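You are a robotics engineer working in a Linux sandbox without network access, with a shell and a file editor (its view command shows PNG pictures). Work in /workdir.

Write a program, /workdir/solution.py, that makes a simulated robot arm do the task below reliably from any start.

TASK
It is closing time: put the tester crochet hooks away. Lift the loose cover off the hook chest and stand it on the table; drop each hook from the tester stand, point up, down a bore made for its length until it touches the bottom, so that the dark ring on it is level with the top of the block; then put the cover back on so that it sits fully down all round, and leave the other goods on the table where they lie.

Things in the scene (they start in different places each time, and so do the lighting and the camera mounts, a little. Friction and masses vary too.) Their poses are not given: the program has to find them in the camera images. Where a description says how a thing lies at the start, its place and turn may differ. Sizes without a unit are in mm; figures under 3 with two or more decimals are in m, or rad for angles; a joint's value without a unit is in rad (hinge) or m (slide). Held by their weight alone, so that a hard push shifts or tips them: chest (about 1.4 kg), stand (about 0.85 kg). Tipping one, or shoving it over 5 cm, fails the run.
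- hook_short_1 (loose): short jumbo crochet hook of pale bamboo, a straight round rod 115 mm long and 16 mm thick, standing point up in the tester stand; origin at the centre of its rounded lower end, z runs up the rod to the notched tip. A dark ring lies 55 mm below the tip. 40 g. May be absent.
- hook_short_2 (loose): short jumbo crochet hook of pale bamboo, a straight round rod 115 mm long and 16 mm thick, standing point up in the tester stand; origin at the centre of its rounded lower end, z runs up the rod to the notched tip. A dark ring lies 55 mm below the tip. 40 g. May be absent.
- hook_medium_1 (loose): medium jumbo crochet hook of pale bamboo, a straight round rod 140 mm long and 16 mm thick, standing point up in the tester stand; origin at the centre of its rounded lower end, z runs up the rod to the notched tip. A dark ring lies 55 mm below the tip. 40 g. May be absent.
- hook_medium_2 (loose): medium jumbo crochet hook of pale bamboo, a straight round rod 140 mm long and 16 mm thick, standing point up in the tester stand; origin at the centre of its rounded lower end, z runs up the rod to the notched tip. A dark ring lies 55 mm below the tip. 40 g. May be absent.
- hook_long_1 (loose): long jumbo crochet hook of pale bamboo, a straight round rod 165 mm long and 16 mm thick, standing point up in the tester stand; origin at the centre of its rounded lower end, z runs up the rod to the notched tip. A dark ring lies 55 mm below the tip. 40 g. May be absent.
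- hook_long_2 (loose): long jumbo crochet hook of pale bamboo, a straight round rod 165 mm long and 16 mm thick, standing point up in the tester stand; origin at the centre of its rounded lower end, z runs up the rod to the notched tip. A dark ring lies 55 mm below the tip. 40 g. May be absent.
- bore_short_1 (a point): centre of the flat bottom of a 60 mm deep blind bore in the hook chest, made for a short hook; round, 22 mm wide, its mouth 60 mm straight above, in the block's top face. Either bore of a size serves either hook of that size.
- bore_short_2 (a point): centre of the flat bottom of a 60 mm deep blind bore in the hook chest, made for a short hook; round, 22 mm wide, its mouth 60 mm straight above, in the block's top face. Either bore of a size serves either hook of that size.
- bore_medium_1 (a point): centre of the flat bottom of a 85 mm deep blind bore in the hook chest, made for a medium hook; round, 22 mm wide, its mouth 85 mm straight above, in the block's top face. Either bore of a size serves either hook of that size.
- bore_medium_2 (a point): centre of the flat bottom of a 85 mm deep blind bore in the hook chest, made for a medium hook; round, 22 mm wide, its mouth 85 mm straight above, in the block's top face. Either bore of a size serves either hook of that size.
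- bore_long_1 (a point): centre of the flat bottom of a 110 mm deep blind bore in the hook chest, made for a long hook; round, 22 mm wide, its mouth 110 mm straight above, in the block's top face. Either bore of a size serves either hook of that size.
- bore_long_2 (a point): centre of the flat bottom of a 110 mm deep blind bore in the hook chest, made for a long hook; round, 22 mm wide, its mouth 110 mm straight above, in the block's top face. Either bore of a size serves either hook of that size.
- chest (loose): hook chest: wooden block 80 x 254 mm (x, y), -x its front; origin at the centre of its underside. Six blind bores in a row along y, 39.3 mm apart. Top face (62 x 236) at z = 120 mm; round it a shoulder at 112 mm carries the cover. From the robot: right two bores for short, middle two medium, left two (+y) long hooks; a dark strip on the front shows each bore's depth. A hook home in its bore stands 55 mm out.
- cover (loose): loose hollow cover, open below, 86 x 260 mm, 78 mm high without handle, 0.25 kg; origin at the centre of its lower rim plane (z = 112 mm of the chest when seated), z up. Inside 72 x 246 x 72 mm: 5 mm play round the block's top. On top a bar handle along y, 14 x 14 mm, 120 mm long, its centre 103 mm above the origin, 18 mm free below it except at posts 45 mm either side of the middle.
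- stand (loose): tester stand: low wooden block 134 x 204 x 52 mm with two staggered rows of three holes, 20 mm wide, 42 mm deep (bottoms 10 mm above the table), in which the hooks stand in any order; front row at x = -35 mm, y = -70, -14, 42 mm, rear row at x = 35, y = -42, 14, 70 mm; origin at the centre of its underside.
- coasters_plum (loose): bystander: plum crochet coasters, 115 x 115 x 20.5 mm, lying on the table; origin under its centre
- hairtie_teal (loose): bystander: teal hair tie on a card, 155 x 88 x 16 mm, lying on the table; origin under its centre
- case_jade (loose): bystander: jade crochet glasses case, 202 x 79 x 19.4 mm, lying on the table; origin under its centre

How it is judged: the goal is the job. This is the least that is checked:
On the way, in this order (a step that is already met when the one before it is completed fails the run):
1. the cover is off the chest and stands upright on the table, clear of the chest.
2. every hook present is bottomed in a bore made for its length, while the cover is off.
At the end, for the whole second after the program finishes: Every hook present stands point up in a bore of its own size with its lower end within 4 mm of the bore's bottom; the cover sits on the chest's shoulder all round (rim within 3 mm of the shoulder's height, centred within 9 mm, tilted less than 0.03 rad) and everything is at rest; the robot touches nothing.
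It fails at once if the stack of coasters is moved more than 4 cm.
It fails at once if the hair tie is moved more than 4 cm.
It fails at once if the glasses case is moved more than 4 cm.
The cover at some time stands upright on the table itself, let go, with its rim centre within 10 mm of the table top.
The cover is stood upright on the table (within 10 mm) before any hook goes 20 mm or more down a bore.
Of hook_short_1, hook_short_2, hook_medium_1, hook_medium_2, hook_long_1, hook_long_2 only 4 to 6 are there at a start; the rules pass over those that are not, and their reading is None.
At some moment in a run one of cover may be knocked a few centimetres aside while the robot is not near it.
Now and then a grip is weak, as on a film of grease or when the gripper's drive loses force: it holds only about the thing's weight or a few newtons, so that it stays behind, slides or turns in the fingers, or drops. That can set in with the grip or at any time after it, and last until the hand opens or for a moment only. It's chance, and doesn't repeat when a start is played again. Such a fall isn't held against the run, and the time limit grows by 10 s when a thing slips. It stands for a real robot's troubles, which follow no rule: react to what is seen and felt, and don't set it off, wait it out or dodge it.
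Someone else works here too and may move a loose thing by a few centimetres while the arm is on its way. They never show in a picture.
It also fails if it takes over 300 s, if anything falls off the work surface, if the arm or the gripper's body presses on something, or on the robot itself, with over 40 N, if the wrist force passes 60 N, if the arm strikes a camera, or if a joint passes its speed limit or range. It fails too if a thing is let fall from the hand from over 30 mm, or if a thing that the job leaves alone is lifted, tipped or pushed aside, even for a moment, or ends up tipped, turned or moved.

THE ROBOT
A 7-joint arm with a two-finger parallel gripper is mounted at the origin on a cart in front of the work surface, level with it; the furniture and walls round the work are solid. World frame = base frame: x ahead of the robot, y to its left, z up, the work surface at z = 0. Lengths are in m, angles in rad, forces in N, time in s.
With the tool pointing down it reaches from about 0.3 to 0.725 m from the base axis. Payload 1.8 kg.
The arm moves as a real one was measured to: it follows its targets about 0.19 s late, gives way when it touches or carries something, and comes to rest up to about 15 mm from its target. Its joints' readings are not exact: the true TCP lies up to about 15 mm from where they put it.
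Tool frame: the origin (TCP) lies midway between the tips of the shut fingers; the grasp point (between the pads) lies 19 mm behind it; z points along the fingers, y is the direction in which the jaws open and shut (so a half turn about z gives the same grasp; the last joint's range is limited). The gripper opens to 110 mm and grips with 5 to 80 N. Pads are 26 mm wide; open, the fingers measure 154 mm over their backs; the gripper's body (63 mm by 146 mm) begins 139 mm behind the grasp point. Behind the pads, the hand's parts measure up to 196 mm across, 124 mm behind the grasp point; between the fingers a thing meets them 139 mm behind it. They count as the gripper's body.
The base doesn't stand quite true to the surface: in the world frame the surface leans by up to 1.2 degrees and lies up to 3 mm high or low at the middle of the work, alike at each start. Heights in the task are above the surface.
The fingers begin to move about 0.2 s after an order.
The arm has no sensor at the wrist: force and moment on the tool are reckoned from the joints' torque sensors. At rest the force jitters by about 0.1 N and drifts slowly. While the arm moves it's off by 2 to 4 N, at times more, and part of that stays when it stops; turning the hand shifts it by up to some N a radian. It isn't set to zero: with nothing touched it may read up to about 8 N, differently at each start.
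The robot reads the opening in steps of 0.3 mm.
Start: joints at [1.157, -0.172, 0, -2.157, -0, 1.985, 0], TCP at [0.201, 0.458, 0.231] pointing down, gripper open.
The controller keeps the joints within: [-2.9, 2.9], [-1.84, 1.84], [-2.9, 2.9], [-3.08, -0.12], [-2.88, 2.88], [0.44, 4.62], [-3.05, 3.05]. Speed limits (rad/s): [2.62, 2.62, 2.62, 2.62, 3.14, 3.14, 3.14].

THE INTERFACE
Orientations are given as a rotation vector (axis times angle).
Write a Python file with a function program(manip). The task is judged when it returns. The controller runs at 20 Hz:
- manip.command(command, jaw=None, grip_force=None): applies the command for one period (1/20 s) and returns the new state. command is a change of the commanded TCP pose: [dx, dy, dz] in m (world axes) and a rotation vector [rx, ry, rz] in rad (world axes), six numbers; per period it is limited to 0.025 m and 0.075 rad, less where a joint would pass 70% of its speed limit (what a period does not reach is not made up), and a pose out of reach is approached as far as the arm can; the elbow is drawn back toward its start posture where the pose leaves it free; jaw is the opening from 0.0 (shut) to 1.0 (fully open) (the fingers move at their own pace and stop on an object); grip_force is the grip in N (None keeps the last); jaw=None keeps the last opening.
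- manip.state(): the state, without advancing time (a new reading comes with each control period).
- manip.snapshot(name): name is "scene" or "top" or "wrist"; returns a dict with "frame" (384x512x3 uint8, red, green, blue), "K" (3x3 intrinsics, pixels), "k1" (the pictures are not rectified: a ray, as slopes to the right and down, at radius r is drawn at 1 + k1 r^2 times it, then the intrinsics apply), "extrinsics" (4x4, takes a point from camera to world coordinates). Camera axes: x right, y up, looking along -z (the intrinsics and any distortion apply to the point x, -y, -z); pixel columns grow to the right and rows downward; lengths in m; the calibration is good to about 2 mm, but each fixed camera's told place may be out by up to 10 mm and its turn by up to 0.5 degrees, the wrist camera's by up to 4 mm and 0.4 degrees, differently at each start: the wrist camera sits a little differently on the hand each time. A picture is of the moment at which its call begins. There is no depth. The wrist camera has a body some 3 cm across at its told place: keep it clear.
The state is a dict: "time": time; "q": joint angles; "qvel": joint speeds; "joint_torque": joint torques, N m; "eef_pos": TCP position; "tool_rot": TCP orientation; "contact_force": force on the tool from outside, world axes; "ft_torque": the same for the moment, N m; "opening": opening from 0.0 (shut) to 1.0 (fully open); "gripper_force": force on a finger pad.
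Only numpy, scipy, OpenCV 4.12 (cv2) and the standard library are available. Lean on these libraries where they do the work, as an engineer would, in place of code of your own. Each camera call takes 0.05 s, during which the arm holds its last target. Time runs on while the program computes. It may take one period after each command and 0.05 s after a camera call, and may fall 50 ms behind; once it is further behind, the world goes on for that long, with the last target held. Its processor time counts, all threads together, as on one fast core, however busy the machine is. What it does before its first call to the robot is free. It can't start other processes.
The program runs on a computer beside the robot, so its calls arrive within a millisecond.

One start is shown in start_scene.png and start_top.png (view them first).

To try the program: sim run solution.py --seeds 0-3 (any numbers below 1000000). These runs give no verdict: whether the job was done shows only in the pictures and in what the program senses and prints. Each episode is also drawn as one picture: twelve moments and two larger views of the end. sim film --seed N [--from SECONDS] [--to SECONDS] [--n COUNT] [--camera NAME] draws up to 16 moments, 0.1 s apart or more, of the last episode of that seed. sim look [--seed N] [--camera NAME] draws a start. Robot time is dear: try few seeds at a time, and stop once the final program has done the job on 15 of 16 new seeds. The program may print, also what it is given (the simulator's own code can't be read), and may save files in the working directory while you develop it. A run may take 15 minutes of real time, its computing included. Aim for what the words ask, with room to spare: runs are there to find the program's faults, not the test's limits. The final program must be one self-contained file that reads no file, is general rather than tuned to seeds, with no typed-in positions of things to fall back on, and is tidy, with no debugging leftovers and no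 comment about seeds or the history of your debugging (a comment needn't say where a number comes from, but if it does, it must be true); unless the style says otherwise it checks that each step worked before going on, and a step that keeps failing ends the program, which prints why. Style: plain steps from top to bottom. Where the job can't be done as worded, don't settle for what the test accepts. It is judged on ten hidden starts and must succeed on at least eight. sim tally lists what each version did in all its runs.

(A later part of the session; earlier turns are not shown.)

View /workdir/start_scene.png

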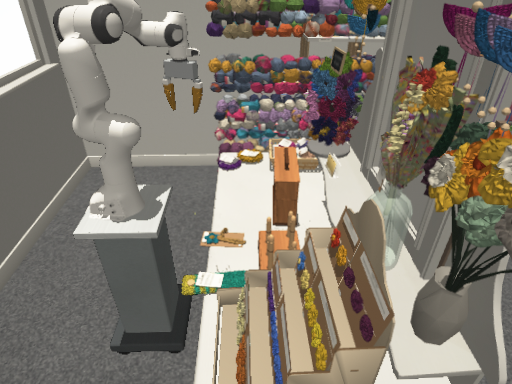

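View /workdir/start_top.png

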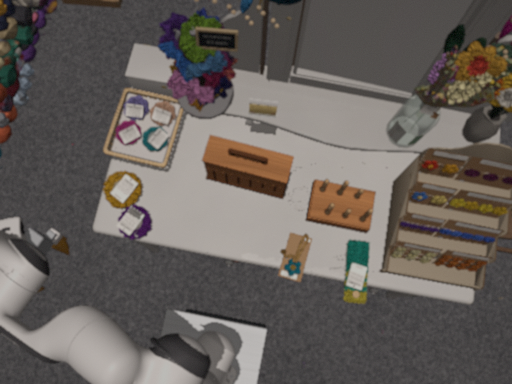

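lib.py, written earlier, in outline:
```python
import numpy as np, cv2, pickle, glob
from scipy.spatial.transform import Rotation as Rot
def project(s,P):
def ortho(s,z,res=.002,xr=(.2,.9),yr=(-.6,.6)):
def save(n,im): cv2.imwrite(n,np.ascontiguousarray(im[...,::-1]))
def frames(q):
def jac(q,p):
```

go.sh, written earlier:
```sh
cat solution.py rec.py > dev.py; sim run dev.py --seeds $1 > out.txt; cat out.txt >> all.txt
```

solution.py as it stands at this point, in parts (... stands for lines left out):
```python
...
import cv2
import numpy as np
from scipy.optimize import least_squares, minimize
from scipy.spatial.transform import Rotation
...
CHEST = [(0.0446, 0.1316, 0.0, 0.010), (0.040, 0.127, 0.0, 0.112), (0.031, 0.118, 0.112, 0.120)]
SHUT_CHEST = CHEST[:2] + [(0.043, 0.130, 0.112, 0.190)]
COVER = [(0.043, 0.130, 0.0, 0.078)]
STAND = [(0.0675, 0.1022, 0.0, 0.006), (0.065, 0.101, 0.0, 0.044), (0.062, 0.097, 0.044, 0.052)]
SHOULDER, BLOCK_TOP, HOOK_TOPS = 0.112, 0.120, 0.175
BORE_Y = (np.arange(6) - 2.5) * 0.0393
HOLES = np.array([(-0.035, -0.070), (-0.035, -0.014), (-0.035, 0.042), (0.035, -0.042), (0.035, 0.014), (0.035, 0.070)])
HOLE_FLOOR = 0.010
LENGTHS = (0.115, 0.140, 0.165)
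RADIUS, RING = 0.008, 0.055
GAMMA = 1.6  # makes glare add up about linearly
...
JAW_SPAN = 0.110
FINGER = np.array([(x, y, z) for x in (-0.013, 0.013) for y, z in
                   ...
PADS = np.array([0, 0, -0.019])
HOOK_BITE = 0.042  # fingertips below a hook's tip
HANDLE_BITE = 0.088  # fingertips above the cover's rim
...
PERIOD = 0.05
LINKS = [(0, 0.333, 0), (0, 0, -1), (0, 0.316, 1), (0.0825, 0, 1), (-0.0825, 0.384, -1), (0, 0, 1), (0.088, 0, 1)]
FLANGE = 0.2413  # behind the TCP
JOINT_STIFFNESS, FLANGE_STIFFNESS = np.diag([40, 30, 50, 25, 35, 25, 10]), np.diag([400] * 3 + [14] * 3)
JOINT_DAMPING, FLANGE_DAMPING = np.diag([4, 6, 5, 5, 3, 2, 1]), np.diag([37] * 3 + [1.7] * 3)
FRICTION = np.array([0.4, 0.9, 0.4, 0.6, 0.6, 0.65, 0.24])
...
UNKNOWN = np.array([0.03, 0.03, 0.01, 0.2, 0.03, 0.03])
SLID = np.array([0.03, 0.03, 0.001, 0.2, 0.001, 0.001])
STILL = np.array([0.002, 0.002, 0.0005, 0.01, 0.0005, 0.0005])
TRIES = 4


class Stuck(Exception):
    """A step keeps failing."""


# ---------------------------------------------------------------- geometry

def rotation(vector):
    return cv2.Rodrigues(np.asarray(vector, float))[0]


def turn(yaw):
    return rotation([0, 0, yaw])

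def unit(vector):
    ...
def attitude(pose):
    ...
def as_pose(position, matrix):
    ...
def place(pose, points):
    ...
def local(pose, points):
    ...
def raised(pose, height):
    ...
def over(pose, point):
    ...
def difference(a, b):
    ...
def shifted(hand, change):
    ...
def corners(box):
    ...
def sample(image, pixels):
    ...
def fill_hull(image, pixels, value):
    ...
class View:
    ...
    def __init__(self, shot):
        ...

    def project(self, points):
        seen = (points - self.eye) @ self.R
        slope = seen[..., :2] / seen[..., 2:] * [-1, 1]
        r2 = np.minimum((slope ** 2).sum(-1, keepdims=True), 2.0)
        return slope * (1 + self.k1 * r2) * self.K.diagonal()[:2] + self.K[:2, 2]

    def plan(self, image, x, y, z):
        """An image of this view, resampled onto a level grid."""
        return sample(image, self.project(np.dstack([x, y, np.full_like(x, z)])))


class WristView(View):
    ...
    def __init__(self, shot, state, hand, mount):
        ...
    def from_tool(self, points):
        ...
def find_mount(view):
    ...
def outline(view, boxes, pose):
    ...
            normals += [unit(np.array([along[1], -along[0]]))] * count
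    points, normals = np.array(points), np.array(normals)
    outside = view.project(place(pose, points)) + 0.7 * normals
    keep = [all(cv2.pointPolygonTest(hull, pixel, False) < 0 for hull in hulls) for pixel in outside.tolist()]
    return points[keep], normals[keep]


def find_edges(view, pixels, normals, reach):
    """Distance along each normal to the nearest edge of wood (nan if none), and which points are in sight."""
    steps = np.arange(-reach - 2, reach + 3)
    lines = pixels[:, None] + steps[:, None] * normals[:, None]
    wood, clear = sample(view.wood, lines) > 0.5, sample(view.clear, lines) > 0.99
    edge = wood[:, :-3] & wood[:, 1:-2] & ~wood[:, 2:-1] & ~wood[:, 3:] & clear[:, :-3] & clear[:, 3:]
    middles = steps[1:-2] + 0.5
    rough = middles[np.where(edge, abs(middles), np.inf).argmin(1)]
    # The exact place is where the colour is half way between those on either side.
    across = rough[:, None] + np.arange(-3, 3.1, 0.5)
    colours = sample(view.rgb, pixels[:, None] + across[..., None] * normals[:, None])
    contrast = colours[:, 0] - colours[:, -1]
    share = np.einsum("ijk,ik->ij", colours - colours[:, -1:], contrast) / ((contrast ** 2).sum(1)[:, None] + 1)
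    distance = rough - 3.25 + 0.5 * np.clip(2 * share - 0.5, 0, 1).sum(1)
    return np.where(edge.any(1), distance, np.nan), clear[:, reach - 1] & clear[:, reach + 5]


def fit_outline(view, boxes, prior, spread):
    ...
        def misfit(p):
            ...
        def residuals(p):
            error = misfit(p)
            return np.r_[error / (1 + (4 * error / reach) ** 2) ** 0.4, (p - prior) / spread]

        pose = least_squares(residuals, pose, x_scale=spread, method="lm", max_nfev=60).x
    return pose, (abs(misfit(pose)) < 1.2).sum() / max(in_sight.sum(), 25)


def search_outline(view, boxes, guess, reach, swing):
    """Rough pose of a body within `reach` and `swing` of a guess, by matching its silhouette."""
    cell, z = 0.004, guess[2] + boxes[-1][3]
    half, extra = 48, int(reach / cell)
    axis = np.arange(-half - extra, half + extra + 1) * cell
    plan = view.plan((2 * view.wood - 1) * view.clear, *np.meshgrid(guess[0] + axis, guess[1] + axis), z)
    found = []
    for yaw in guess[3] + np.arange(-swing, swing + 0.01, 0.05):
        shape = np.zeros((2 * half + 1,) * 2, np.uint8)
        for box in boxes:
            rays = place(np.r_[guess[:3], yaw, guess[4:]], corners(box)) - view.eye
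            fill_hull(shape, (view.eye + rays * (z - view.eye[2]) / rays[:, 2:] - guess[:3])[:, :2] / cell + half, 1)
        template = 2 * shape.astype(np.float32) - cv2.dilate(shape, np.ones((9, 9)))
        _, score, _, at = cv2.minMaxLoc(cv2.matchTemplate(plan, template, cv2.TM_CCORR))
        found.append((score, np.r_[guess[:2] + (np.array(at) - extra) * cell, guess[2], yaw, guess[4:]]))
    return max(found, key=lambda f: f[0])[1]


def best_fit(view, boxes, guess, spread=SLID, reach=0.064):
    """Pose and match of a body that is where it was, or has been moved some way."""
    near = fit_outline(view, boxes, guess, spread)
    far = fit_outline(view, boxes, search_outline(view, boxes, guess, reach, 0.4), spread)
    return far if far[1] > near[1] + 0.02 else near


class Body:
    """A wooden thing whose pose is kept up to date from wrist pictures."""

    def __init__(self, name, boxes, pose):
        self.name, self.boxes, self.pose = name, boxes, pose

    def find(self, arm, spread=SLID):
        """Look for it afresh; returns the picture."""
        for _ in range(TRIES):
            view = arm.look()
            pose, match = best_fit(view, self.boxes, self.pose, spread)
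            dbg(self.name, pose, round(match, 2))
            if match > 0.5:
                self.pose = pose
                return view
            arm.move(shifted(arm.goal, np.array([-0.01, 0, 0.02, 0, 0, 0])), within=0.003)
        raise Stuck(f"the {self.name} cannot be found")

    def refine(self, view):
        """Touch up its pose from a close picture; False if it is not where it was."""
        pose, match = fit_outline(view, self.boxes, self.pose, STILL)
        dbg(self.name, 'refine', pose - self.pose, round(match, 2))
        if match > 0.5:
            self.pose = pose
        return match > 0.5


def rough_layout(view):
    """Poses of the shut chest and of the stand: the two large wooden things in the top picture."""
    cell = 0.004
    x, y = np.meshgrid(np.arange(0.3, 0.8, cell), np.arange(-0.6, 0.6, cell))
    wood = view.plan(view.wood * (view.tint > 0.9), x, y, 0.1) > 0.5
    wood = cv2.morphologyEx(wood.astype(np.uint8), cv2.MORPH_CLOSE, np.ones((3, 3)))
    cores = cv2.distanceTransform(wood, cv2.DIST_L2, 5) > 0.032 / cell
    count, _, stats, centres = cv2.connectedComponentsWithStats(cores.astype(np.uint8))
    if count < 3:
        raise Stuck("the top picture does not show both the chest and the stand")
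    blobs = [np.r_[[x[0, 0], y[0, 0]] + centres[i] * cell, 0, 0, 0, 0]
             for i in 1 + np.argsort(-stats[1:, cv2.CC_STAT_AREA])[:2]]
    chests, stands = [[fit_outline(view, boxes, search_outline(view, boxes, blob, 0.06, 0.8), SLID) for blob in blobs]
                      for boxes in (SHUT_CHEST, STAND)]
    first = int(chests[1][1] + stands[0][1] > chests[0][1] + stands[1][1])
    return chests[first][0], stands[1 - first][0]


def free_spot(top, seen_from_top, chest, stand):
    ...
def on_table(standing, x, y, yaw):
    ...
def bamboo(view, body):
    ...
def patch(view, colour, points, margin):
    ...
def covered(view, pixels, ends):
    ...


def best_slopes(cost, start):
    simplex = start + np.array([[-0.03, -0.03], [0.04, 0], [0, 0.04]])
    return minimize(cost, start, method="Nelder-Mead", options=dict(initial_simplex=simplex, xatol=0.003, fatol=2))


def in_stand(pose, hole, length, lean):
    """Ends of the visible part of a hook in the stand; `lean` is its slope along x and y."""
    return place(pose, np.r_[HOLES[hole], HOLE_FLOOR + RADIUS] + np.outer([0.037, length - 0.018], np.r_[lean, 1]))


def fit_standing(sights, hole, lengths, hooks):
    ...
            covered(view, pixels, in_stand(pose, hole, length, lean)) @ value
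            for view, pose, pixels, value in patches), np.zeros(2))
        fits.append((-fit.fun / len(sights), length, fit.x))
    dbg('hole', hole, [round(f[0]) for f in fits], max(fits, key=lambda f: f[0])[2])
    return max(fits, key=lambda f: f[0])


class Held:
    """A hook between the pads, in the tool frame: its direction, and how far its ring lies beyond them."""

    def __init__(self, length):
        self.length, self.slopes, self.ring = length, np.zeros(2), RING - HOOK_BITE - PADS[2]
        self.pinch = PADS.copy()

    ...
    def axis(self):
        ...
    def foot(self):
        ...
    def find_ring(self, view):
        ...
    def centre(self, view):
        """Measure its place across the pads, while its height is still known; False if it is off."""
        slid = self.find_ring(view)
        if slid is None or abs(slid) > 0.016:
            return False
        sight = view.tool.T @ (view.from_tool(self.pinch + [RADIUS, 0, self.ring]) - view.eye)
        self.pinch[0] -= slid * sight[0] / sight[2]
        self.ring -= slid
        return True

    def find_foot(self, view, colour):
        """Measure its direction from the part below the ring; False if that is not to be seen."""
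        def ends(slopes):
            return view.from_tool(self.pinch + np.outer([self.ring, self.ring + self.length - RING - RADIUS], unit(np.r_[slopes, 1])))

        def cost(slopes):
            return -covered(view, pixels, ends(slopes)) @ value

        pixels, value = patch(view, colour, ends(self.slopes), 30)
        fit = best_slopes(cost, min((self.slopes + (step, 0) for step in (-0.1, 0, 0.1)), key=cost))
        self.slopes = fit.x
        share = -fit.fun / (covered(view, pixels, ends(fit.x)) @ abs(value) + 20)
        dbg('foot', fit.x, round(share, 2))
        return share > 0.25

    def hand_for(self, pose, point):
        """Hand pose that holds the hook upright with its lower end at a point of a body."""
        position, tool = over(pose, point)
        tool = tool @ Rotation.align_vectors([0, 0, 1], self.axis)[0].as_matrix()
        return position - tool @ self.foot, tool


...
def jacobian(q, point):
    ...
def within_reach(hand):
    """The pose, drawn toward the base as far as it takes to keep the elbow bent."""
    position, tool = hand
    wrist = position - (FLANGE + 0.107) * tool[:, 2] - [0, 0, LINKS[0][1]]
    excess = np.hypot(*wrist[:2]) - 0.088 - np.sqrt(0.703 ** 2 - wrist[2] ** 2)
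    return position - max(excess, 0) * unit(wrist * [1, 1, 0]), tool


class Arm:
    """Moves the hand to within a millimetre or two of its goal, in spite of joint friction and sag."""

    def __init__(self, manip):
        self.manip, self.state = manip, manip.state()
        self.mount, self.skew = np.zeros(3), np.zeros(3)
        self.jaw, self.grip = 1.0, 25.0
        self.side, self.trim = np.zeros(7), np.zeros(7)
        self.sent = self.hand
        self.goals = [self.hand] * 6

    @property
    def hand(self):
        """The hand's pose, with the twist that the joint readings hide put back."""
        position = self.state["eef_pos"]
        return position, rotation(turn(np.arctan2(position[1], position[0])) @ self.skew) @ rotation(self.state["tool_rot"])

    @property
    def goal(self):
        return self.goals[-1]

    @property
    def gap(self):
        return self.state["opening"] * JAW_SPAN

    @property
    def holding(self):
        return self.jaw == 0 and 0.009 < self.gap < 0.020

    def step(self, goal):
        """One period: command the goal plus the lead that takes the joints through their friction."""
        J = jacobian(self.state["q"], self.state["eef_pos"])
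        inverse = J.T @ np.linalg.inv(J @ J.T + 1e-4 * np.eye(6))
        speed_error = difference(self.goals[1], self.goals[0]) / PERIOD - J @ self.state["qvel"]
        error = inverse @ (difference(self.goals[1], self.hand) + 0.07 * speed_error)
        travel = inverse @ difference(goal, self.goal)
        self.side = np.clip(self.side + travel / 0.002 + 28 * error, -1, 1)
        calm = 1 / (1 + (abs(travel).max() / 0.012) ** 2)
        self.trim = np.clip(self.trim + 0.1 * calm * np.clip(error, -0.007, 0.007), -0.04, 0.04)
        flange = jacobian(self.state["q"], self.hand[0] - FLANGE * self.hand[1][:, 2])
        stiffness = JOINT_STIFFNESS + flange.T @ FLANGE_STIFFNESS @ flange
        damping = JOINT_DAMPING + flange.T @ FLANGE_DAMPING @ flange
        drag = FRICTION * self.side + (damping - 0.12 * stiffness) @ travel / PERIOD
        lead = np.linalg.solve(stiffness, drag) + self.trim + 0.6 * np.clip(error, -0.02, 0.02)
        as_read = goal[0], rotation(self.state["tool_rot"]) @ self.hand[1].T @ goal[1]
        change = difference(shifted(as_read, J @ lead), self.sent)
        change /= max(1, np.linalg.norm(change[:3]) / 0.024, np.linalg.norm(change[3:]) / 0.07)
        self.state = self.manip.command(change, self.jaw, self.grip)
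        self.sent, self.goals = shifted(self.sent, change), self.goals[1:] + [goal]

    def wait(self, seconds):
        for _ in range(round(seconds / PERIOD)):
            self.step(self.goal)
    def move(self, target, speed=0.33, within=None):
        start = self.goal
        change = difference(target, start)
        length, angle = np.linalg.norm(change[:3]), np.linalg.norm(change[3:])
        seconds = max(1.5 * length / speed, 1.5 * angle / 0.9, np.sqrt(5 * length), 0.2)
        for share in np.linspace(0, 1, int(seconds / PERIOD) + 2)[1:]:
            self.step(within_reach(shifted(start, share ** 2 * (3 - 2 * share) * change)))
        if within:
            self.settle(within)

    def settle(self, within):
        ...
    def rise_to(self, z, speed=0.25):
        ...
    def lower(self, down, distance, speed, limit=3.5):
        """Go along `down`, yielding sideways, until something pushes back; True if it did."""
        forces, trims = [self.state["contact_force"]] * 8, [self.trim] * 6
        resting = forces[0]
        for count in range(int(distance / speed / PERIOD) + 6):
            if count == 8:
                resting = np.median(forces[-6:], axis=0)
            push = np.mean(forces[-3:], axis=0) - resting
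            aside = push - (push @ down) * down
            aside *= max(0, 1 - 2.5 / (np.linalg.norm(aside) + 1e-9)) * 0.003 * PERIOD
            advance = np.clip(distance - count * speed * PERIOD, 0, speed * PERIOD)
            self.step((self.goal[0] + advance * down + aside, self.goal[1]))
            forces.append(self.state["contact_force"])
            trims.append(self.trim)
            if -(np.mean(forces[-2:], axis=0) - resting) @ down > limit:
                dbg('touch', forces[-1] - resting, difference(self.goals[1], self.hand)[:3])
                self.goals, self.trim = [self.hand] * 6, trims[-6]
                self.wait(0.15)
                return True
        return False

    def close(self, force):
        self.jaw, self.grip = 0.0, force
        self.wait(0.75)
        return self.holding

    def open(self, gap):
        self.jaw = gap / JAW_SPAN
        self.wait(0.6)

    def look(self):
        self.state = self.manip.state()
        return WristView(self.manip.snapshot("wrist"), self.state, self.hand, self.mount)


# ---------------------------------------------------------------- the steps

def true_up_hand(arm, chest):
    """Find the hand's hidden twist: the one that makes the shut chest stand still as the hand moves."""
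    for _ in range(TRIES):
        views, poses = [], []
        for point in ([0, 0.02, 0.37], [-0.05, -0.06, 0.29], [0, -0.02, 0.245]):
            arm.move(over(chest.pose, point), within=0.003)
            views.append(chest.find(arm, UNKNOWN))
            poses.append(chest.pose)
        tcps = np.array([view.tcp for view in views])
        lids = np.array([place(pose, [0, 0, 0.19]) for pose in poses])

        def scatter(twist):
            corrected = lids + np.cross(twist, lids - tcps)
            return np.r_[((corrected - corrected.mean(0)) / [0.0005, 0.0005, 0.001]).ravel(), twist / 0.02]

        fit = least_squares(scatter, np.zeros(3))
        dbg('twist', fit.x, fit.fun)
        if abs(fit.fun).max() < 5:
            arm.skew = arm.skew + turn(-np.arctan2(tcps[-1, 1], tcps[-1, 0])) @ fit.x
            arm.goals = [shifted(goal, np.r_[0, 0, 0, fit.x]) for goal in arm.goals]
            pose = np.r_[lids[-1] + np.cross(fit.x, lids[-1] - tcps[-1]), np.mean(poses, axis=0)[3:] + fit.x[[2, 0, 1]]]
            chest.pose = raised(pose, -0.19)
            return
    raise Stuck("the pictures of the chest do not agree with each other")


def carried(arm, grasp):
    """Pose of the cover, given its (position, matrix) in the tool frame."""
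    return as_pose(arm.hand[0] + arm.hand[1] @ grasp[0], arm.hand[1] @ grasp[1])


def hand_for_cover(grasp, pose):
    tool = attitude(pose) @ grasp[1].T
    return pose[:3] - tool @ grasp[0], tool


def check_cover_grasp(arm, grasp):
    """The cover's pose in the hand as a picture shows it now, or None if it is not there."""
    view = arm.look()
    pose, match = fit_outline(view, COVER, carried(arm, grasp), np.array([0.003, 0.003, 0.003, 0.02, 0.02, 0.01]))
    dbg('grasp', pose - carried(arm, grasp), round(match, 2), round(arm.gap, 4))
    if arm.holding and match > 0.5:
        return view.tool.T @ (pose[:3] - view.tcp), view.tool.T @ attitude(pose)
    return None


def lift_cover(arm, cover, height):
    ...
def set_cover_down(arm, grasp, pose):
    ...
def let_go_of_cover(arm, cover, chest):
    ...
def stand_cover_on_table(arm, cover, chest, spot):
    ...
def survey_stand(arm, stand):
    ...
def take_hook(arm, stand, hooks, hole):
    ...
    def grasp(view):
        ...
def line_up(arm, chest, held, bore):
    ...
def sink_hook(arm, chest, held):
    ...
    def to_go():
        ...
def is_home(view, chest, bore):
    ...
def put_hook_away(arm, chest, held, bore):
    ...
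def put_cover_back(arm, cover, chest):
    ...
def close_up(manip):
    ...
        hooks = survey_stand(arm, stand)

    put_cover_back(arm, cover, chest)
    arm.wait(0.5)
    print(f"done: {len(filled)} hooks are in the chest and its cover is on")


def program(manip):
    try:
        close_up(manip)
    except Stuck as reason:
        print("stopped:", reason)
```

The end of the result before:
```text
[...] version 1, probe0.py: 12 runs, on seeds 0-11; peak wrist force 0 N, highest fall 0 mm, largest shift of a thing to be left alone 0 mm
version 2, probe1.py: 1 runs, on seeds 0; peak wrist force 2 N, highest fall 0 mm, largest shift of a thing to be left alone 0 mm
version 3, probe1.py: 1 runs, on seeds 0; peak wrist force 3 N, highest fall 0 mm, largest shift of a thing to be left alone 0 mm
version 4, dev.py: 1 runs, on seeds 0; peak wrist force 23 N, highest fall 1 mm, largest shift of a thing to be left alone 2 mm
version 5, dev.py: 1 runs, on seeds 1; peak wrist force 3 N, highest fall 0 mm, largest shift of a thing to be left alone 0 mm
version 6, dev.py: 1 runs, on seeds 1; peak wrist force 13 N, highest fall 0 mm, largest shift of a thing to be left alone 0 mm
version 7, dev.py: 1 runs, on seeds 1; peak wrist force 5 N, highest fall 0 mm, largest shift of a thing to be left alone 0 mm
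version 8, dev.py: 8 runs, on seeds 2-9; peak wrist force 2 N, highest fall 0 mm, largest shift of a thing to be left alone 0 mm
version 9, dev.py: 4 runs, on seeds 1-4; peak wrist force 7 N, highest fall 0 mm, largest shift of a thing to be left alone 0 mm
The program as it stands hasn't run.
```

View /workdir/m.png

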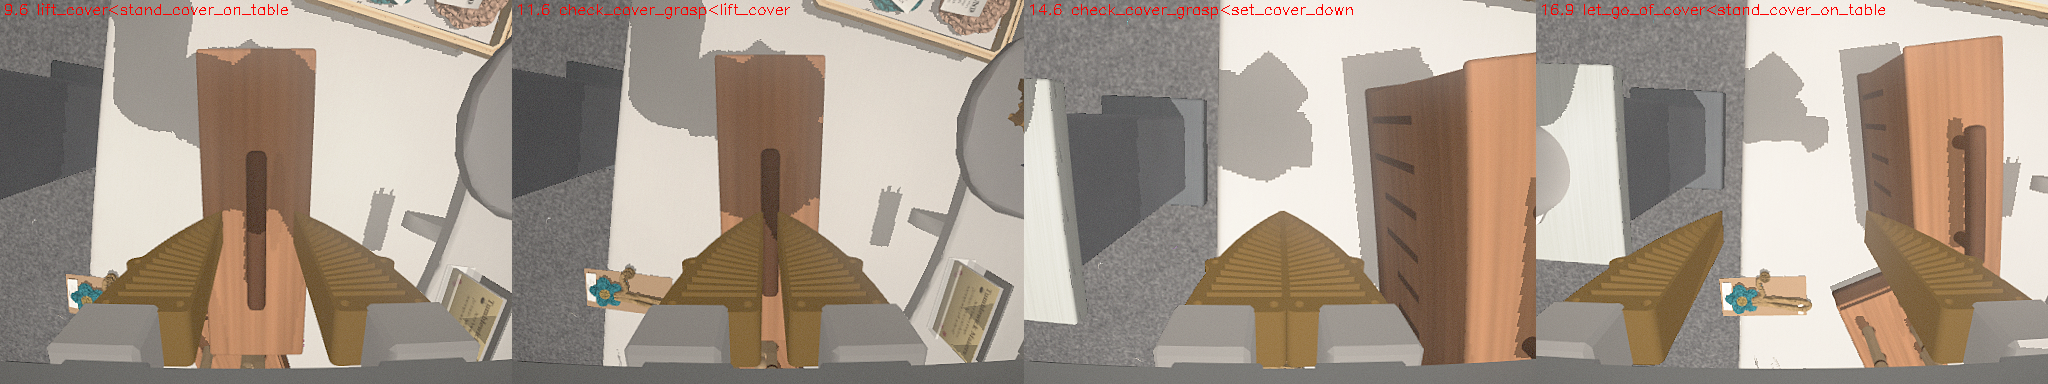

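```bash
cd /workdir; python3 - <<'E'
s=open('solution.py').read()
def rep(a,b):
    global s
    assert s.count(a)==1,a
    s=s.replace(a,b)
def between(a,b,new):
    global s
    i=s.index(a);j=s.index(b,i);s=s[:i]+new+s[j:]
rep('''    """A step keeps failing."""
''','''    """A step keeps failing."""


class Missed(Exception):
    """This try did not work, or the thing slipped; it is worth looking again."""
''')
rep('''    def plan(self''','''    def hide(self, boxes, pose):
        """Leave a body that is in the way out of account."""
        for box in boxes:
            fill_hull(self.clear, self.project(place(pose, corners(box) * [1.06, 1.02, 1])), 0)

    def plan(self''')
between('def find_edges','def search_outline','''def find_edges(view, boxes, pose, reach):
    """Edges of wood near a body's silhouette: (body points, normals, pixels), and how many points are in sight."""
    points, normals = outline(view, boxes, pose)
    pixels = view.project(place(pose, points))
    steps = np.arange(-reach - 2, reach + 3)
    lines = pixels[:, None] + steps[:, None] * normals[:, None]
    wood, clear = sample(view.wood, lines) > 0.5, sample(view.clear, lines) > 0.99
    edge = wood[:, :-3] & wood[:, 1:-2] & ~wood[:, 2:-1] & ~wood[:, 3:] & clear[:, :-3] & clear[:, 3:]
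    middles = steps[1:-2] + 0.5
    rough = middles[np.where(edge, abs(middles), np.inf).argmin(1)]
    # The exact place is where the colour is half way between those on either side.
    across = rough[:, None] + np.arange(-3, 3.1, 0.5)
    colours = sample(view.rgb, pixels[:, None] + across[..., None] * normals[:, None])
    contrast = colours[:, 0] - colours[:, -1]
    share = np.einsum("ijk,ik->ij", colours - colours[:, -1:], contrast) / ((contrast ** 2).sum(1)[:, None] + 1)
    distance = rough - 3.25 + 0.5 * np.clip(2 * share - 0.5, 0, 1).sum(1)
    found = edge.any(1)
    edges = points[found], normals[found], (pixels + distance[:, None] * normals)[found]
    return edges, (clear[:, reach - 1] & clear[:, reach + 5]).sum()


def misfit(view, edges, pose):
    points, normals, pixels = edges
    return ((view.project(place(pose, points)) - pixels) * normals).sum(1)


def softened(error, scale):
    return error / (1 + (error / scale) ** 2) ** 0.4


def fit_outline(view, boxes, prior, spread):
    """Pose that lays a body's silhouette on the picture, and the share of it that matches."""
    pose = prior
    for reach in (10, 5, 3):
        edges, in_sight = find_edges(view, boxes, pose, reach)
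        if len(edges[0]) < 12:
            return prior, 0.0
        pose = least_squares(lambda p: np.r_[softened(misfit(view, edges, p), reach / 4), (p - prior) / spread],
                             pose, x_scale=spread, method="lm", max_nfev=60).x
    return pose, (abs(misfit(view, edges, pose)) < 1.2).sum() / max(in_sight, 25)


''')
between('def true_up_hand','def carried','''def fit_twist(views, guess):
    """The hand's hidden twist and the shut chest's pose that explain several pictures at once."""
    edges = [find_edges(view, SHUT_CHEST, pose, 3)[0] for view, pose in zip(views, guess)]

    def errors(x):
        untwist = rotation(-x[6:])
        return np.concatenate([(((view.project((place(x[:6], points) - view.tcp) @ untwist.T + view.tcp)) - pixels) * normals).sum(1)
                               for view, (points, normals, pixels) in zip(views, edges)])

    x = np.r_[guess[-1], 0, 0, 0]
    for scale in (5, 0.75):
        x = least_squares(lambda x: np.r_[softened(errors(x), scale), x[4:6] / 0.004, x[6:] / 0.02], x, x_scale="jac").x
    return x[6:], x[:6], np.percentile(abs(errors(x)), 80)


def true_up_hand(arm, chest):
    """Find the twist of the hand that its joints do not report, from how the chest seems to move."""
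    for _ in range(TRIES):
        views, poses = [], []
        for point in ([0, 0.02, 0.37], [-0.05, -0.06, 0.29], [0, -0.02, 0.245]):
            arm.move(over(chest.pose, point), within=0.003)
            views.append(chest.find(arm, UNKNOWN))
            poses.append(chest.pose)
        twist, chest.pose, error = fit_twist(views, poses)
        dbg('twist', twist, chest.pose, error)
        if error < 1.2:
            arm.skew = turn(-np.arctan2(chest.pose[1], chest.pose[0])) @ twist
            arm.goals = [shifted(goal, np.r_[0, 0, 0, twist]) for goal in arm.goals]
            return
    raise Stuck("the pictures of the chest do not agree with each other")


''')
open('solution.py','w').write(s)
E
cat > t11.py <<'E'
from lib import *
exec(open('solution.py').read())
for f,g in [('218921869',[.606,-.07,0,-.17,0,0]),('218867156',[.56,.005,0,-.16,0,0]),('218937082',[.555,.02,0,-.21,0,0]),('218640662',[.58,.025,0,.17,0,0]),('218142570',[.58,.025,0,.17,0,0]),('217733984',[.58,.025,0,.17,0,0])]:
    log,S,m=pickle.load(open(f'd/run_{f}.pkl','rb'));V=[WristView(r,s,s['hand'],m) for n,r,s,w in S[2:5]]
    print(fit_twist(V,[best_fit(v,SHUT_CHEST,np.array(g),UNKNOWN)[0] for v in V]))
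E
python3 t11.py
```

```text
(array([0.0308, 0.0053, 0.0227]), array([ 0.6049, -0.0649,  0.0046, -0.151 , -0.001 , -0.0027]), np.float64(0.40299655220828456))
(array([0.0248, 0.0054, 0.0123]), array([ 0.5618,  0.0134,  0.0058, -0.1505, -0.0004, -0.0043]), np.float64(0.4108325602689255))
(array([0.022 , 0.0095, 0.009 ]), array([ 0.5543,  0.027 ,  0.0042, -0.2006,  0.    , -0.0022]), np.float64(0.29088915998219084))
(array([0.0261, 0.0042, 0.0106]), array([ 0.5782,  0.0337,  0.0052,  0.1813,  0.0013, -0.0034]), np.float64(0.6149040501585962))
(array([0.0245, 0.0025, 0.0075]), array([ 0.5787,  0.0337,  0.0037,  0.1784,  0.0018, -0.0046]), np.float64(0.42629305255039934))
(array([0.0287, 0.0057, 0.0134]), array([ 0.5777,  0.0336,  0.0031,  0.1842,  0.0003, -0.0016]), np.float64(0.5753958432498696))
```

```bash
cd /workdir; cat > ed.py <<'E'
s=open('solution.py').read()
def rep(a,b,n=1):
    global s
    assert s.count(a)==n,(a,s.count(a))
    s=s.replace(a,b)
def between(a,b,new):
    global s
    i=s.index(a);j=s.index(b,i) if b else len(s);s=s[:i]+new+s[j:]
def done(): open('solution.py','w').write(s)
E
python3 - <<'E'
exec(open('ed.py').read())
between('BORE_Y =','LENGTHS =','''# Centres of the bottoms of the chest's bores (short, medium, long) and of the stand's holes.
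BORES = np.array([(0, (i - 2.5) * 0.0393, 0.060 - 0.025 * (i // 2)) for i in range(6)])
HOLES = np.array([(x, y + shift, 0.010) for x, shift in ((-0.035, 0), (0.035, 0.028)) for y in (-0.070, -0.014, 0.042)])
''')
between('class Body','def rough_layout','''class Body:
    """A wooden thing whose pose is kept up to date from wrist pictures."""

    def __init__(self, name, boxes, pose, holes=None):
        self.name, self.boxes, self.pose, self.holes = name, boxes, pose, holes

    @property
    def top(self):
        return self.boxes[-1][3]

    def find(self, arm, spread=SLID, behind=None):
        """Look for it afresh, perhaps past another (boxes, pose); returns the picture."""
        for _ in range(TRIES):
            view = arm.look()
            if behind:
                view.hide(*behind)
            pose, match = best_fit(view, self.boxes, self.pose, spread)
            dbg(self.name, pose, round(match, 2))
            if match > 0.5:
                self.pose = pose
                return view
            arm.move(shifted(arm.goal, np.array([-0.01, 0, 0.02, 0, 0, 0])), within=0.003)
        raise Stuck(f"the {self.name} cannot be found")

    def refine(self, view):
        """Touch up its pose from a close picture."""
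        pose, match = fit_outline(view, self.boxes, self.pose, STILL)
        dbg(self.name, 'refine', pose - self.pose, round(match, 2))
        if match < 0.5:
            raise Missed(f"the {self.name} is not where it was")
        self.pose = pose


''')
between('def in_stand','class Held','''def standing(body, pose, hole, length, lean):
    """Ends of the visible part of a hook in a hole; `lean` is its slope along x and y."""
    floor = body.holes[hole]
    heights = np.array([body.top + 0.003 - floor[2], length - 0.010])
    return place(pose, floor + np.outer(heights - RADIUS, np.r_[lean, 1]) + [0, 0, RADIUS])


def fit_standing(body, sights, hole, lengths, hooks):
    """Best (evidence, length, lean) for one hole; sights are (view, bamboo map, body pose)."""
    patches = []
    for view, colour, pose in sights:
        pixels, value = patch(view, colour, standing(body, pose, hole, max(lengths), (0, 0)), 26)
        for other in hooks.keys() - {hole}:
            value = value * (1 - covered(view, pixels, standing(body, pose, other, *hooks[other])))
        patches.append((view, pose, pixels, value))
    fits = []
    for length in lengths:
        fit = best_slopes(lambda lean: lean @ lean / 0.015 ** 2 - sum(
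            covered(view, pixels, standing(body, pose, hole, length, lean)) @ value
            for view, pose, pixels, value in patches), np.zeros(2))
        fits.append((-fit.fun / len(sights), length, fit.x))
    dbg('hole', hole, [round(f[0]) for f in fits], max(fits, key=lambda f: f[0])[2])
    return max(fits, key=lambda f: f[0])


''')
rep('''        self.jaw, self.grip = 1.0, 25.0
''','''        self.jaw, self.grip, self.laden = 1.0, 25.0, False
''')
between('    @property\n    def holding','    def step','''    @property
    def firm(self):
        return self.state["gripper_force"] > 0.7 * self.grip

''')
rep('''self.goals[1:] + [goal]
''','''self.goals[1:] + [goal]
        if self.laden and self.gap < 0.007:
            self.laden = False
            raise Missed("it slipped out of the fingers")
''')
rep('''        for share in np.linspace(0, 1, int(seconds / PERIOD) + 2)[1:]:
            self.step(within_reach(shifted(start, share ** 2 * (3 - 2 * share) * change)))
''','''        forces = [self.state["contact_force"]] * 20
        for share in np.linspace(0, 1, int(seconds / PERIOD) + 2)[1:]:
            self.step(within_reach(shifted(start, share ** 2 * (3 - 2 * share) * change)))
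            forces.append(self.state["contact_force"])
            if (forces[-20] - np.mean(forces[-2:], axis=0)) @ change[:3] > 12 * length > 0.12:
                self.goals = [self.hand] * 6
                raise Missed("the hand ran into something")
''')
between('    def close(self','    def look','''    def close(self, force):
        self.jaw, self.grip = 0.0, force
        self.wait(0.6)
        if not 0.009 < self.gap < 0.020:
            raise Missed("the fingers did not close on it")
        self.laden = True

    def open(self, gap):
        self.jaw, self.laden = gap / JAW_SPAN, False
        self.wait(0.55)

''')
between('def check_cover_grasp','def program','''def measure_cover_grasp(arm, grasp):
    """The cover's pose in the hand as a picture shows it now, or None if it is not there."""
    view = arm.look()
    pose, match = fit_outline(view, COVER, carried(arm, grasp), np.array([0.003, 0.003, 0.005, 0.02, 0.03, 0.01]))
    dbg('grasp', pose - carried(arm, grasp), round(match, 2), round(arm.gap, 4))
    return (view.tool.T @ (pose[:3] - view.tcp), view.tool.T @ attitude(pose)) if match > 0.5 else None


def lift_cover(arm, cover, behind, height):
    """Take the cover by its handle and lift its rim to a height; returns its pose in the hand."""
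    arm.jaw = 0.5
    arm.move(over(cover.pose, [0, 0, HANDLE_BITE + 0.05]), within=0.003)
    cover.find(arm, behind=behind)
    arm.move(over(cover.pose, [0, 0, HANDLE_BITE + 0.05]))
    arm.move(over(cover.pose, [0, 0, HANDLE_BITE]), 0.12, within=0.002)
    cover.refine(arm.look())
    arm.move(over(cover.pose, [0, 0, HANDLE_BITE]), within=0.0015)
    tcp, tool = arm.hand
    planned = tool.T @ (cover.pose[:3] - tcp) * [1, 0, 1], tool.T @ attitude(cover.pose)
    arm.close(45)
    arm.move(hand_for_cover(planned, raised(cover.pose, 0.012)), 0.08, within=0.004)
    grasp = measure_cover_grasp(arm, planned)
    if grasp is None or np.linalg.norm(grasp[0] - planned[0]) > 0.005 or not arm.firm:
        arm.lower(tool[:, 2], 0.012, 0.03)
        raise Missed("the grip on the cover is weak")
    arm.move(hand_for_cover(grasp, np.r_[cover.pose[:2], height, cover.pose[3], 0, 0]), 0.2)
    return grasp


def set_cover_down(arm, grasp, pose):
    """Lower the carried cover to a pose until it rests, and let go."""
    arm.move(hand_for_cover(grasp, raised(pose, 0.02)), 0.18, within=0.002)
    grasp = measure_cover_grasp(arm, grasp) or grasp
    arm.move(hand_for_cover(grasp, raised(pose, 0.016)), within=0.0015)
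    arm.lower(-attitude(pose)[:, 2], 0.028, 0.02, limit=4.5)
    dbg('cover down', local(pose, carried(arm, grasp)[:3]))


def see_where_cover_is(arm, cover, chest):
    """Let go, back off, and find the cover: on the table near the hand, or on the chest."""
    arm.open(0.055)
    tcp, tool = arm.hand
    heading = np.arctan2(tool[1, 1], tool[0, 1])
    arm.rise_to(max(tcp[2] + 0.04, 0.25))
    arm.jaw = 1.0
    spread = np.array([0.03, 0.03, 0.005, 0.2, 0.02, 0.02])
    on_chest = raised(chest.pose, SHOULDER)
    guesses = [on_chest, on_table(chest.pose, *tcp[:2], heading), cover.pose]
    if np.hypot(*(tcp - on_chest[:3])[:2]) > 0.06:
        guesses = guesses[1:] + [on_chest]
    for guess in guesses:
        arm.move(over(np.r_[guess[:2], 0, guess[3], 0, 0], [0, -0.03, 0.26]), within=0.003)
        view = arm.look()
        if guess[2] < SHOULDER / 2:
            view.hide(CHEST, chest.pose)
        pose, match = best_fit(view, COVER, guess, spread)
        dbg('cover at', pose, round(match, 2), local(chest.pose, pose[:3]))
        if match > 0.6 and abs(pose[2] - guess[2]) < 0.025:
            cover.pose = pose
            return
    raise Stuck("the cover has fallen and is not standing upright")


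def stand_cover_on_table(arm, cover, chest, spot):
    height = chest.pose[2] + BLOCK_TOP + 0.02
    for _ in range(TRIES + 1):
        try:
            grasp = lift_cover(arm, cover, None, height)
            arm.move(hand_for_cover(grasp, np.r_[spot[:2], height, spot[3:]]))
            set_cover_down(arm, grasp, spot)
        except Missed as reason:
            print("taking the cover off:", reason)
        see_where_cover_is(arm, cover, chest)
        offset = local(chest.pose, cover.pose[:3])
        if abs(offset[2]) < 0.012 and (abs(offset[0]) > 0.1 or abs(offset[1]) > 0.28):
            return
    raise Stuck("the cover could not be stood on the table")


def survey(arm, body):
    """{hole: (length, lean)} for the hooks that stand in a body, seen from two sides."""
    arm.jaw = 1.0
    arm.rise_to(body.top + 0.15)
    sights = []
    for point in ([0.03, -0.03, 0.27], [-0.09, -0.07, 0.28]) if body.holes is BORES else ([0, 0.03, 0.23], [-0.09, -0.05, 0.25]):
        arm.move(over(body.pose, point), within=0.003)
        view = body.find(arm, SLID * [1, 1, 4, 1, 1, 1])
        sights.append((view, bamboo(view, body), body.pose))
    hooks = {}
    for hole in list(range(6)) * 2:
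        showing = [length for length in LENGTHS if body.holes[hole, 2] + length > body.top + 0.02]
        evidence, length, lean = fit_standing(body, sights, hole, showing, hooks)
        hooks.pop(hole, None)
        if evidence > 40:
            hooks[hole] = length, lean
    dbg('survey', {h: l[0] for h, l in hooks.items()})
    return hooks


def take_hook(arm, body, hooks, hole):
    """Draw a hook out of its hole and lift it clear of the others; returns how it is held."""
    length, floor = hooks[hole][0], body.holes[hole]
    tips = max([HOOK_TOPS] + [body.holes[other, 2] + hooks[other][0] for other in hooks])

    def grasp_point(view):
        evidence, _, lean = fit_standing(body, [(view, bamboo(view, body), body.pose)], hole, [length], hooks)
        if evidence < 20:
            raise Missed("the hook is not where it was")
        return floor + np.r_[lean * (length - HOOK_BITE + 0.011), length - HOOK_BITE]

    arm.jaw = 0.65
    arm.rise_to(body.pose[2] + tips + 0.025)
    arm.move(over(body.pose, [*floor[:2], tips + 0.03]), within=0.003)
    point = grasp_point(body.find(arm))
    arm.jaw = 0.38
    arm.move(over(body.pose, [*point[:2], tips + 0.02]))
    arm.move(over(body.pose, point), 0.15, within=0.002)
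    view = arm.look()
    body.refine(view)
    point = grasp_point(view)
    arm.move(over(body.pose, point), within=0.001)
    held = Held(length)
    arm.close(25)
    held.centre(arm.look())
    arm.move(over(body.pose, point + [0, 0, 0.022]), 0.08, within=0.005)
    slid = held.find_ring(arm.look())
    if slid is None or abs(slid) > 0.006 or not arm.firm:
        arm.lower(arm.hand[1][:, 2], 0.02, 0.04)
        raise Missed("the grip on the hook is weak")
    arm.move(over(body.pose, point + [0, 0, body.top - floor[2] + 0.012]), 0.12)
    arm.move(held.hand_for(body.pose, [*floor[:2], tips + 0.02]), 0.3)
    return held


def line_up(arm, chest, held, bore):
    """Bring the hook's lower end to just above a bore, by what the wrist camera sees of both."""
    def above(index, z):
        return held.hand_for(chest.pose, [*BORES[index, :2], z])

    arm.move(above(0, HOOK_TOPS + 0.02), within=0.004)
    held.find_ring(chest.find(arm))
    arm.move(above(bore, HOOK_TOPS + 0.02))
    arm.move(above(bore, BLOCK_TOP + 0.016), 0.15, within=0.0015)
    for _ in range(TRIES):
        view = arm.look()
        chest.refine(view)
        held.find_ring(view)
        held.find_foot(view, bamboo(view, chest))
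        miss = (local(chest.pose, view.from_tool(held.foot)) - BORES[bore])[:2]
        tilt = (attitude(chest.pose).T @ view.tool @ held.axis)[:2]
        dbg('miss', miss, tilt)
        if np.hypot(*miss) < 0.0015 and np.hypot(*tilt) < 0.015:
            return
        arm.move(above(bore, BLOCK_TOP + 0.012), within=0.001)
    if np.hypot(*miss) > 0.003:
        raise Missed("the hook cannot be lined up with its bore")


def sink_hook(arm, chest, held, bore):
    """Lower the lined-up hook until it touches the bottom of the bore."""
    def to_go():
        return local(chest.pose, arm.hand[0] + arm.hand[1] @ held.foot)[2] - BORES[bore, 2]

    down = -attitude(chest.pose)[:, 2]
    if arm.lower(down, to_go() - (BLOCK_TOP - BORES[bore, 2]) + 0.02, 0.03, limit=4):
        raise Missed("the hook caught on the bore's mouth")
    if (held.find_ring(arm.look()) or 0) < -0.008:
        raise Missed("the hook was pushed up between the fingers")
    arm.lower(down, to_go() - 0.012, 0.06, limit=6)
    for limit in (3.5, 7):
        touched = arm.lower(down, to_go() + 0.008, 0.02, limit)
        dbg('sunk', touched, round(to_go(), 4))
        if to_go() < 0.010:
            return
    raise Missed("the hook jammed in the bore")


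def put_hook_away(arm, chest, held, bore):
    """Stand the held hook in a bore, let go, and see that it is there."""
    for _ in range(TRIES):
        try:
            line_up(arm, chest, held, bore)
            sink_hook(arm, chest, held, bore)
            break
        except Missed as reason:
            if not arm.laden:
                raise
            print("putting a hook in:", reason)
            arm.rise_to(held.hand_for(chest.pose, [0, 0, HOOK_TOPS + 0.02])[0][2], 0.1)
    else:
        raise Stuck("a hook will not go down its bore")
    arm.open(0.04)
    arm.jaw = 0.5
    arm.move(over(chest.pose, [*BORES[bore, :2], HOOK_TOPS + 0.04]), 0.2, within=0.004)
    view = arm.look()
    chest.refine(view)
    if fit_standing(chest, [(view, bamboo(view, chest), chest.pose)], bore, [held.length], {})[0] < 40:
        raise Missed("the hook is not to be seen in its bore")


def put_hooks_away(arm, stand, chest):
    waiting, placed = survey(arm, stand), {}
    count = len(waiting)
    for _ in range(count + 2 * TRIES):
        astray = [bore for bore in placed if placed[bore][0] != LENGTHS[bore // 2]]
        if not astray and not waiting:
            if len(placed) < count:
                raise Stuck("hook lost")
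            return count
        body, hooks = (chest, placed) if astray else (stand, waiting)
        hole = max(astray or waiting, key=lambda h: (hooks[h][0], body.holes[h, 1]))
        length = hooks[hole][0]
        free = [bore for bore in range(6) if LENGTHS[bore // 2] == length and bore not in placed]
        try:
            if not free:
                raise Missed("both bores of that length seem taken")
            held = take_hook(arm, body, hooks, hole)
            put_hook_away(arm, chest, held, free[-1])
            del hooks[hole]
            placed[free[-1]] = length, np.zeros(2)
        except Missed as reason:
            print("moving a hook:", reason)
            arm.open(0.04)
            arm.rise_to(0.26)
            waiting = survey(arm, stand)
            if body is chest or not free or len(waiting) + len(placed) != count:
                placed = survey(arm, chest)
            count = max(count, len(waiting) + len(placed))
    raise Stuck("the hooks keep slipping or being missed")


def put_cover_back(arm, cover, chest):
    clear = HOOK_TOPS + 0.018
    for _ in range(TRIES + 1):
        try:
            behind = (CHEST, chest.pose) if cover.pose[2] < SHOULDER / 2 else None
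            arm.jaw = 1.0
            arm.move(over(np.r_[cover.pose[:2], 0, cover.pose[3], 0, 0], [0, -0.04, 0.26]), within=0.003)
            cover.find(arm, behind=behind)
            grasp = lift_cover(arm, cover, behind, chest.pose[2] + clear)
            beside = np.copysign(0.14, local(chest.pose, arm.hand[0])[0] - 0.03)
            arm.move(hand_for_cover(grasp, np.r_[place(chest.pose, [beside, -0.04, clear]), chest.pose[3:]]), within=0.003)
            chest.find(arm, behind=(COVER, carried(arm, grasp)))
            arm.move(hand_for_cover(grasp, raised(chest.pose, clear)), 0.25, within=0.004)
            set_cover_down(arm, grasp, raised(chest.pose, SHOULDER))
        except Missed as reason:
            print("putting the cover on:", reason)
        see_where_cover_is(arm, cover, chest)
        offset = local(chest.pose, cover.pose[:3]) - [0, 0, SHOULDER]
        dbg('seat', offset, cover.pose[3:] - chest.pose[3:])
        if abs(offset[:2]).max() < 0.007 and abs(offset[2]) < 0.003:
            return
    raise Stuck("the cover will not sit down on the chest")


def close_up(manip):
    arm = Arm(manip)
    arm.mount = find_mount(arm.look())
    top = View(manip.snapshot("top"))
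    layout = rough_layout(top)
    chest, stand = Body("chest", SHUT_CHEST, layout[0], BORES), Body("stand", STAND, layout[1], HOLES)
    arm.rise_to(0.3)
    true_up_hand(arm, chest)
    chest.boxes = CHEST
    stand.pose = on_table(chest.pose, *stand.pose[[0, 1, 3]])
    cover = Body("cover", COVER, raised(chest.pose, SHOULDER))

    stand_cover_on_table(arm, cover, chest, free_spot(top, layout, chest, stand))
    count = put_hooks_away(arm, stand, chest)
    put_cover_back(arm, cover, chest)
    arm.wait(0.5)
    print(f"done: {count} hooks are in the chest and its cover is on")


''')
rep('''        """Measure its place across the pads, while its height is still known; False if it is off."""''','''        """Measure its place across the pads, while its height is still known."""''')
rep('''> 0.016:
            return False
''','''> 0.016:
            raise Missed("the hook's ring is not where it should be")
''')
rep('''        self.ring -= slid
        return True
''','''        self.ring -= slid
''')
rep('''below the ring; False if that is not to be seen."""''','''below the ring."""''')
between('''        self.slopes = fit.x
        share''','    def hand_for','''        share = -fit.fun / (covered(view, pixels, ends(fit.x)) @ abs(value) + 20)
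        dbg('foot', fit.x, round(share, 2))
        if share < 0.25:
            raise Missed("the hook's lower end cannot be made out")
        self.slopes = fit.x

''')
rep('except Stuck as reason','except (Stuck, Missed) as reason')
done()
E
cat > summ.sh <<'E'
grep -E "^seed.*(ran|stopped)|peaks|done|stopped|GRIPS|saved|Traceback|Error|: the|: it|: both|seat" out.txt | sed 's/peaks.*limit)://' | cut -c1-260
E
sh go.sh 5-12; sh summ.sh
```

```text
seed 5: ran (116.0 s, 2.85 s of it while the program computed)
   {'wrist_N': 6.87, 'joint_speed': 0.33}; upsets: ['cover knocked at 24.4 s']
    putting a hook in: the chest is not where it was
    114.0 seat [ 0.0007 -0.0006 -0.0002] [-0.0053 -0.0016 -0.0025]
    done: 4 hooks are in the chest and its cover is on
    GRIPS [(10.76, 45.0), (103.75, 45.0)]
    saved d/run_219465925.pkl
seed 6: ran (148.98 s, 2.43 s of it while the program computed)
   {'wrist_N': 35.01, 'joint_speed': 0.47}; upsets: ['cover knocked at 17.3 s']
    putting the cover on: the grip on the cover is weak
    104.4 seat [ 0.1477  0.0314 -0.1128] [ 0.0117 -0.0051 -0.0008]
    putting the cover on: the grip on the cover is weak
    116.7 seat [ 0.1471  0.0298 -0.1129] [ 0.0125 -0.0063  0.0037]
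    putting the cover on: the grip on the cover is weak
    129.2 seat [ 0.1468  0.0282 -0.1128] [ 0.0124 -0.0046  0.0023]
    putting the cover on: the grip on the cover is weak
    141.8 seat [ 0.1516  0.0275 -0.1127] [ 0.0291 -0.0057 -0.0007]
    putting the cover on: the hand ran into something
    147.5 seat [ 0.1517  0.0275 -0.1128] [ 0.0287 -0.006  -0.0022]
    stopped: the cover will not sit down on the chest
    GRIPS [(10.29, 45.0), (82.21, 10.1), (82.26, 3.4), (99.01, 45.1), (99.21, 28.4), (111.36, 45.1), (123.86, 45.0), (136.36, 46.8)]
    saved d/run_219560277.pkl
seed 7: ran (147.71 s, 4.21 s of it while the program computed)
   {'wrist_N': 6.57, 'joint_speed': 0.36}; upsets: ['cover knocked at 18.0 s']
    145.6 seat [ 0.0016  0.0006 -0.0017] [-0.0025  0.0037 -0.0068]
    done: 6 hooks are in the chest and its cover is on
    GRIPS [(10.72, 45.0), (11.53, 37.6), (11.57, 32.7), (135.07, 45.0)]
    saved d/run_219549972.pkl
seed 8: ran (138.85 s, 3.05 s of it while the program computed)
   {'wrist_N': 12.95, 'joint_speed': 0.43}; upsets: ['cover knocked at 29.2 s']
    putting the cover on: the grip on the cover is weak
    120.7 seat [ 0.163   0.0538 -0.111 ] [ 0.0538 -0.0101  0.0075]
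    136.8 seat [ 0.0015 -0.0007 -0.0007] [-0.0032 -0.0008  0.0014]
    done: 5 hooks are in the chest and its cover is on
    GRIPS [(9.79, 45.0), (28.49, 16.3), (37.19, 25.0), (115.42, 45.0), (126.29, 45.0)]
    saved d/run_219556511.pkl
seed 9: ran (152.65 s, 7.2 s of it while the program computed)
   {'wrist_N': 5.96, 'joint_speed': 0.35}; upsets: ['cover knocked at 49.1 s']
    moving a hook: the grip on the hook is weak
    moving a hook: the grip on the hook is weak
    150.7 seat [ 0.0007 -0.0007 -0.0004] [-0.0031  0.0007 -0.0042]
    done: 5 hooks are in the chest and its cover is on
    GRIPS [(10.73, 45.0), (27.35, 12.3), (59.0, 7.8), (69.05, 27.7), (77.59, 7.7), (77.64, 4.5), (140.23, 45.0)]
    saved d/run_219928788.pkl
seed 10: ran (168.57 s, 6.87 s of it while the program computed)
   {'wrist_N': 6.23, 'joint_speed': 0.38}; upsets: ['cover knocked at 58.9 s']
    moving a hook: the grip on the hook is weak
    moving a hook: the grip on the hook is weak
    166.6 seat [ 0.0006 -0.0004 -0.001 ] [-0.0039 -0.0013 -0.0013]
    done: 6 hooks are in the chest and its cover is on
    GRIPS [(11.83, 45.0), (29.36, 4.1), (58.16, 10.1), (58.21, 2.0), (155.98, 45.0)]
    saved d/run_220013423.pkl
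seed 11: ran (122.1 s, 5.4 s of it while the program computed)
   {'wrist_N': 5.9, 'joint_speed': 0.34}; upsets: ['cover knocked at 32.3 s']
    moving a hook: the hook's ring is not where it should be
    120.2 seat [ 0.0014  0.0005 -0.0023] [-0.0039  0.0087 -0.0019]
    done: 4 hooks are in the chest and its cover is on
    GRIPS [(11.8, 45.0), (82.88, 5.5), (82.92, 1.4), (109.8, 45.0)]
    saved d/run_219902547.pkl
seed 12: ran (122.94 s, 5.04 s of it while the program computed)
   {'wrist_N': 5.35, 'joint_speed': 0.31}; upsets: ['cover knocked at 17.8 s']
    moving a hook: the grip on the hook is weak
    121.0 seat [ 0.0009 -0.0005  0.0002] [-0.0026 -0.0022  0.0004]
    done: 4 hooks are in the chest and its cover is on
    GRIPS [(10.47, 45.0), (81.83, 9.8), (109.77, 45.0)]
    saved d/run_219874318.pkl
```

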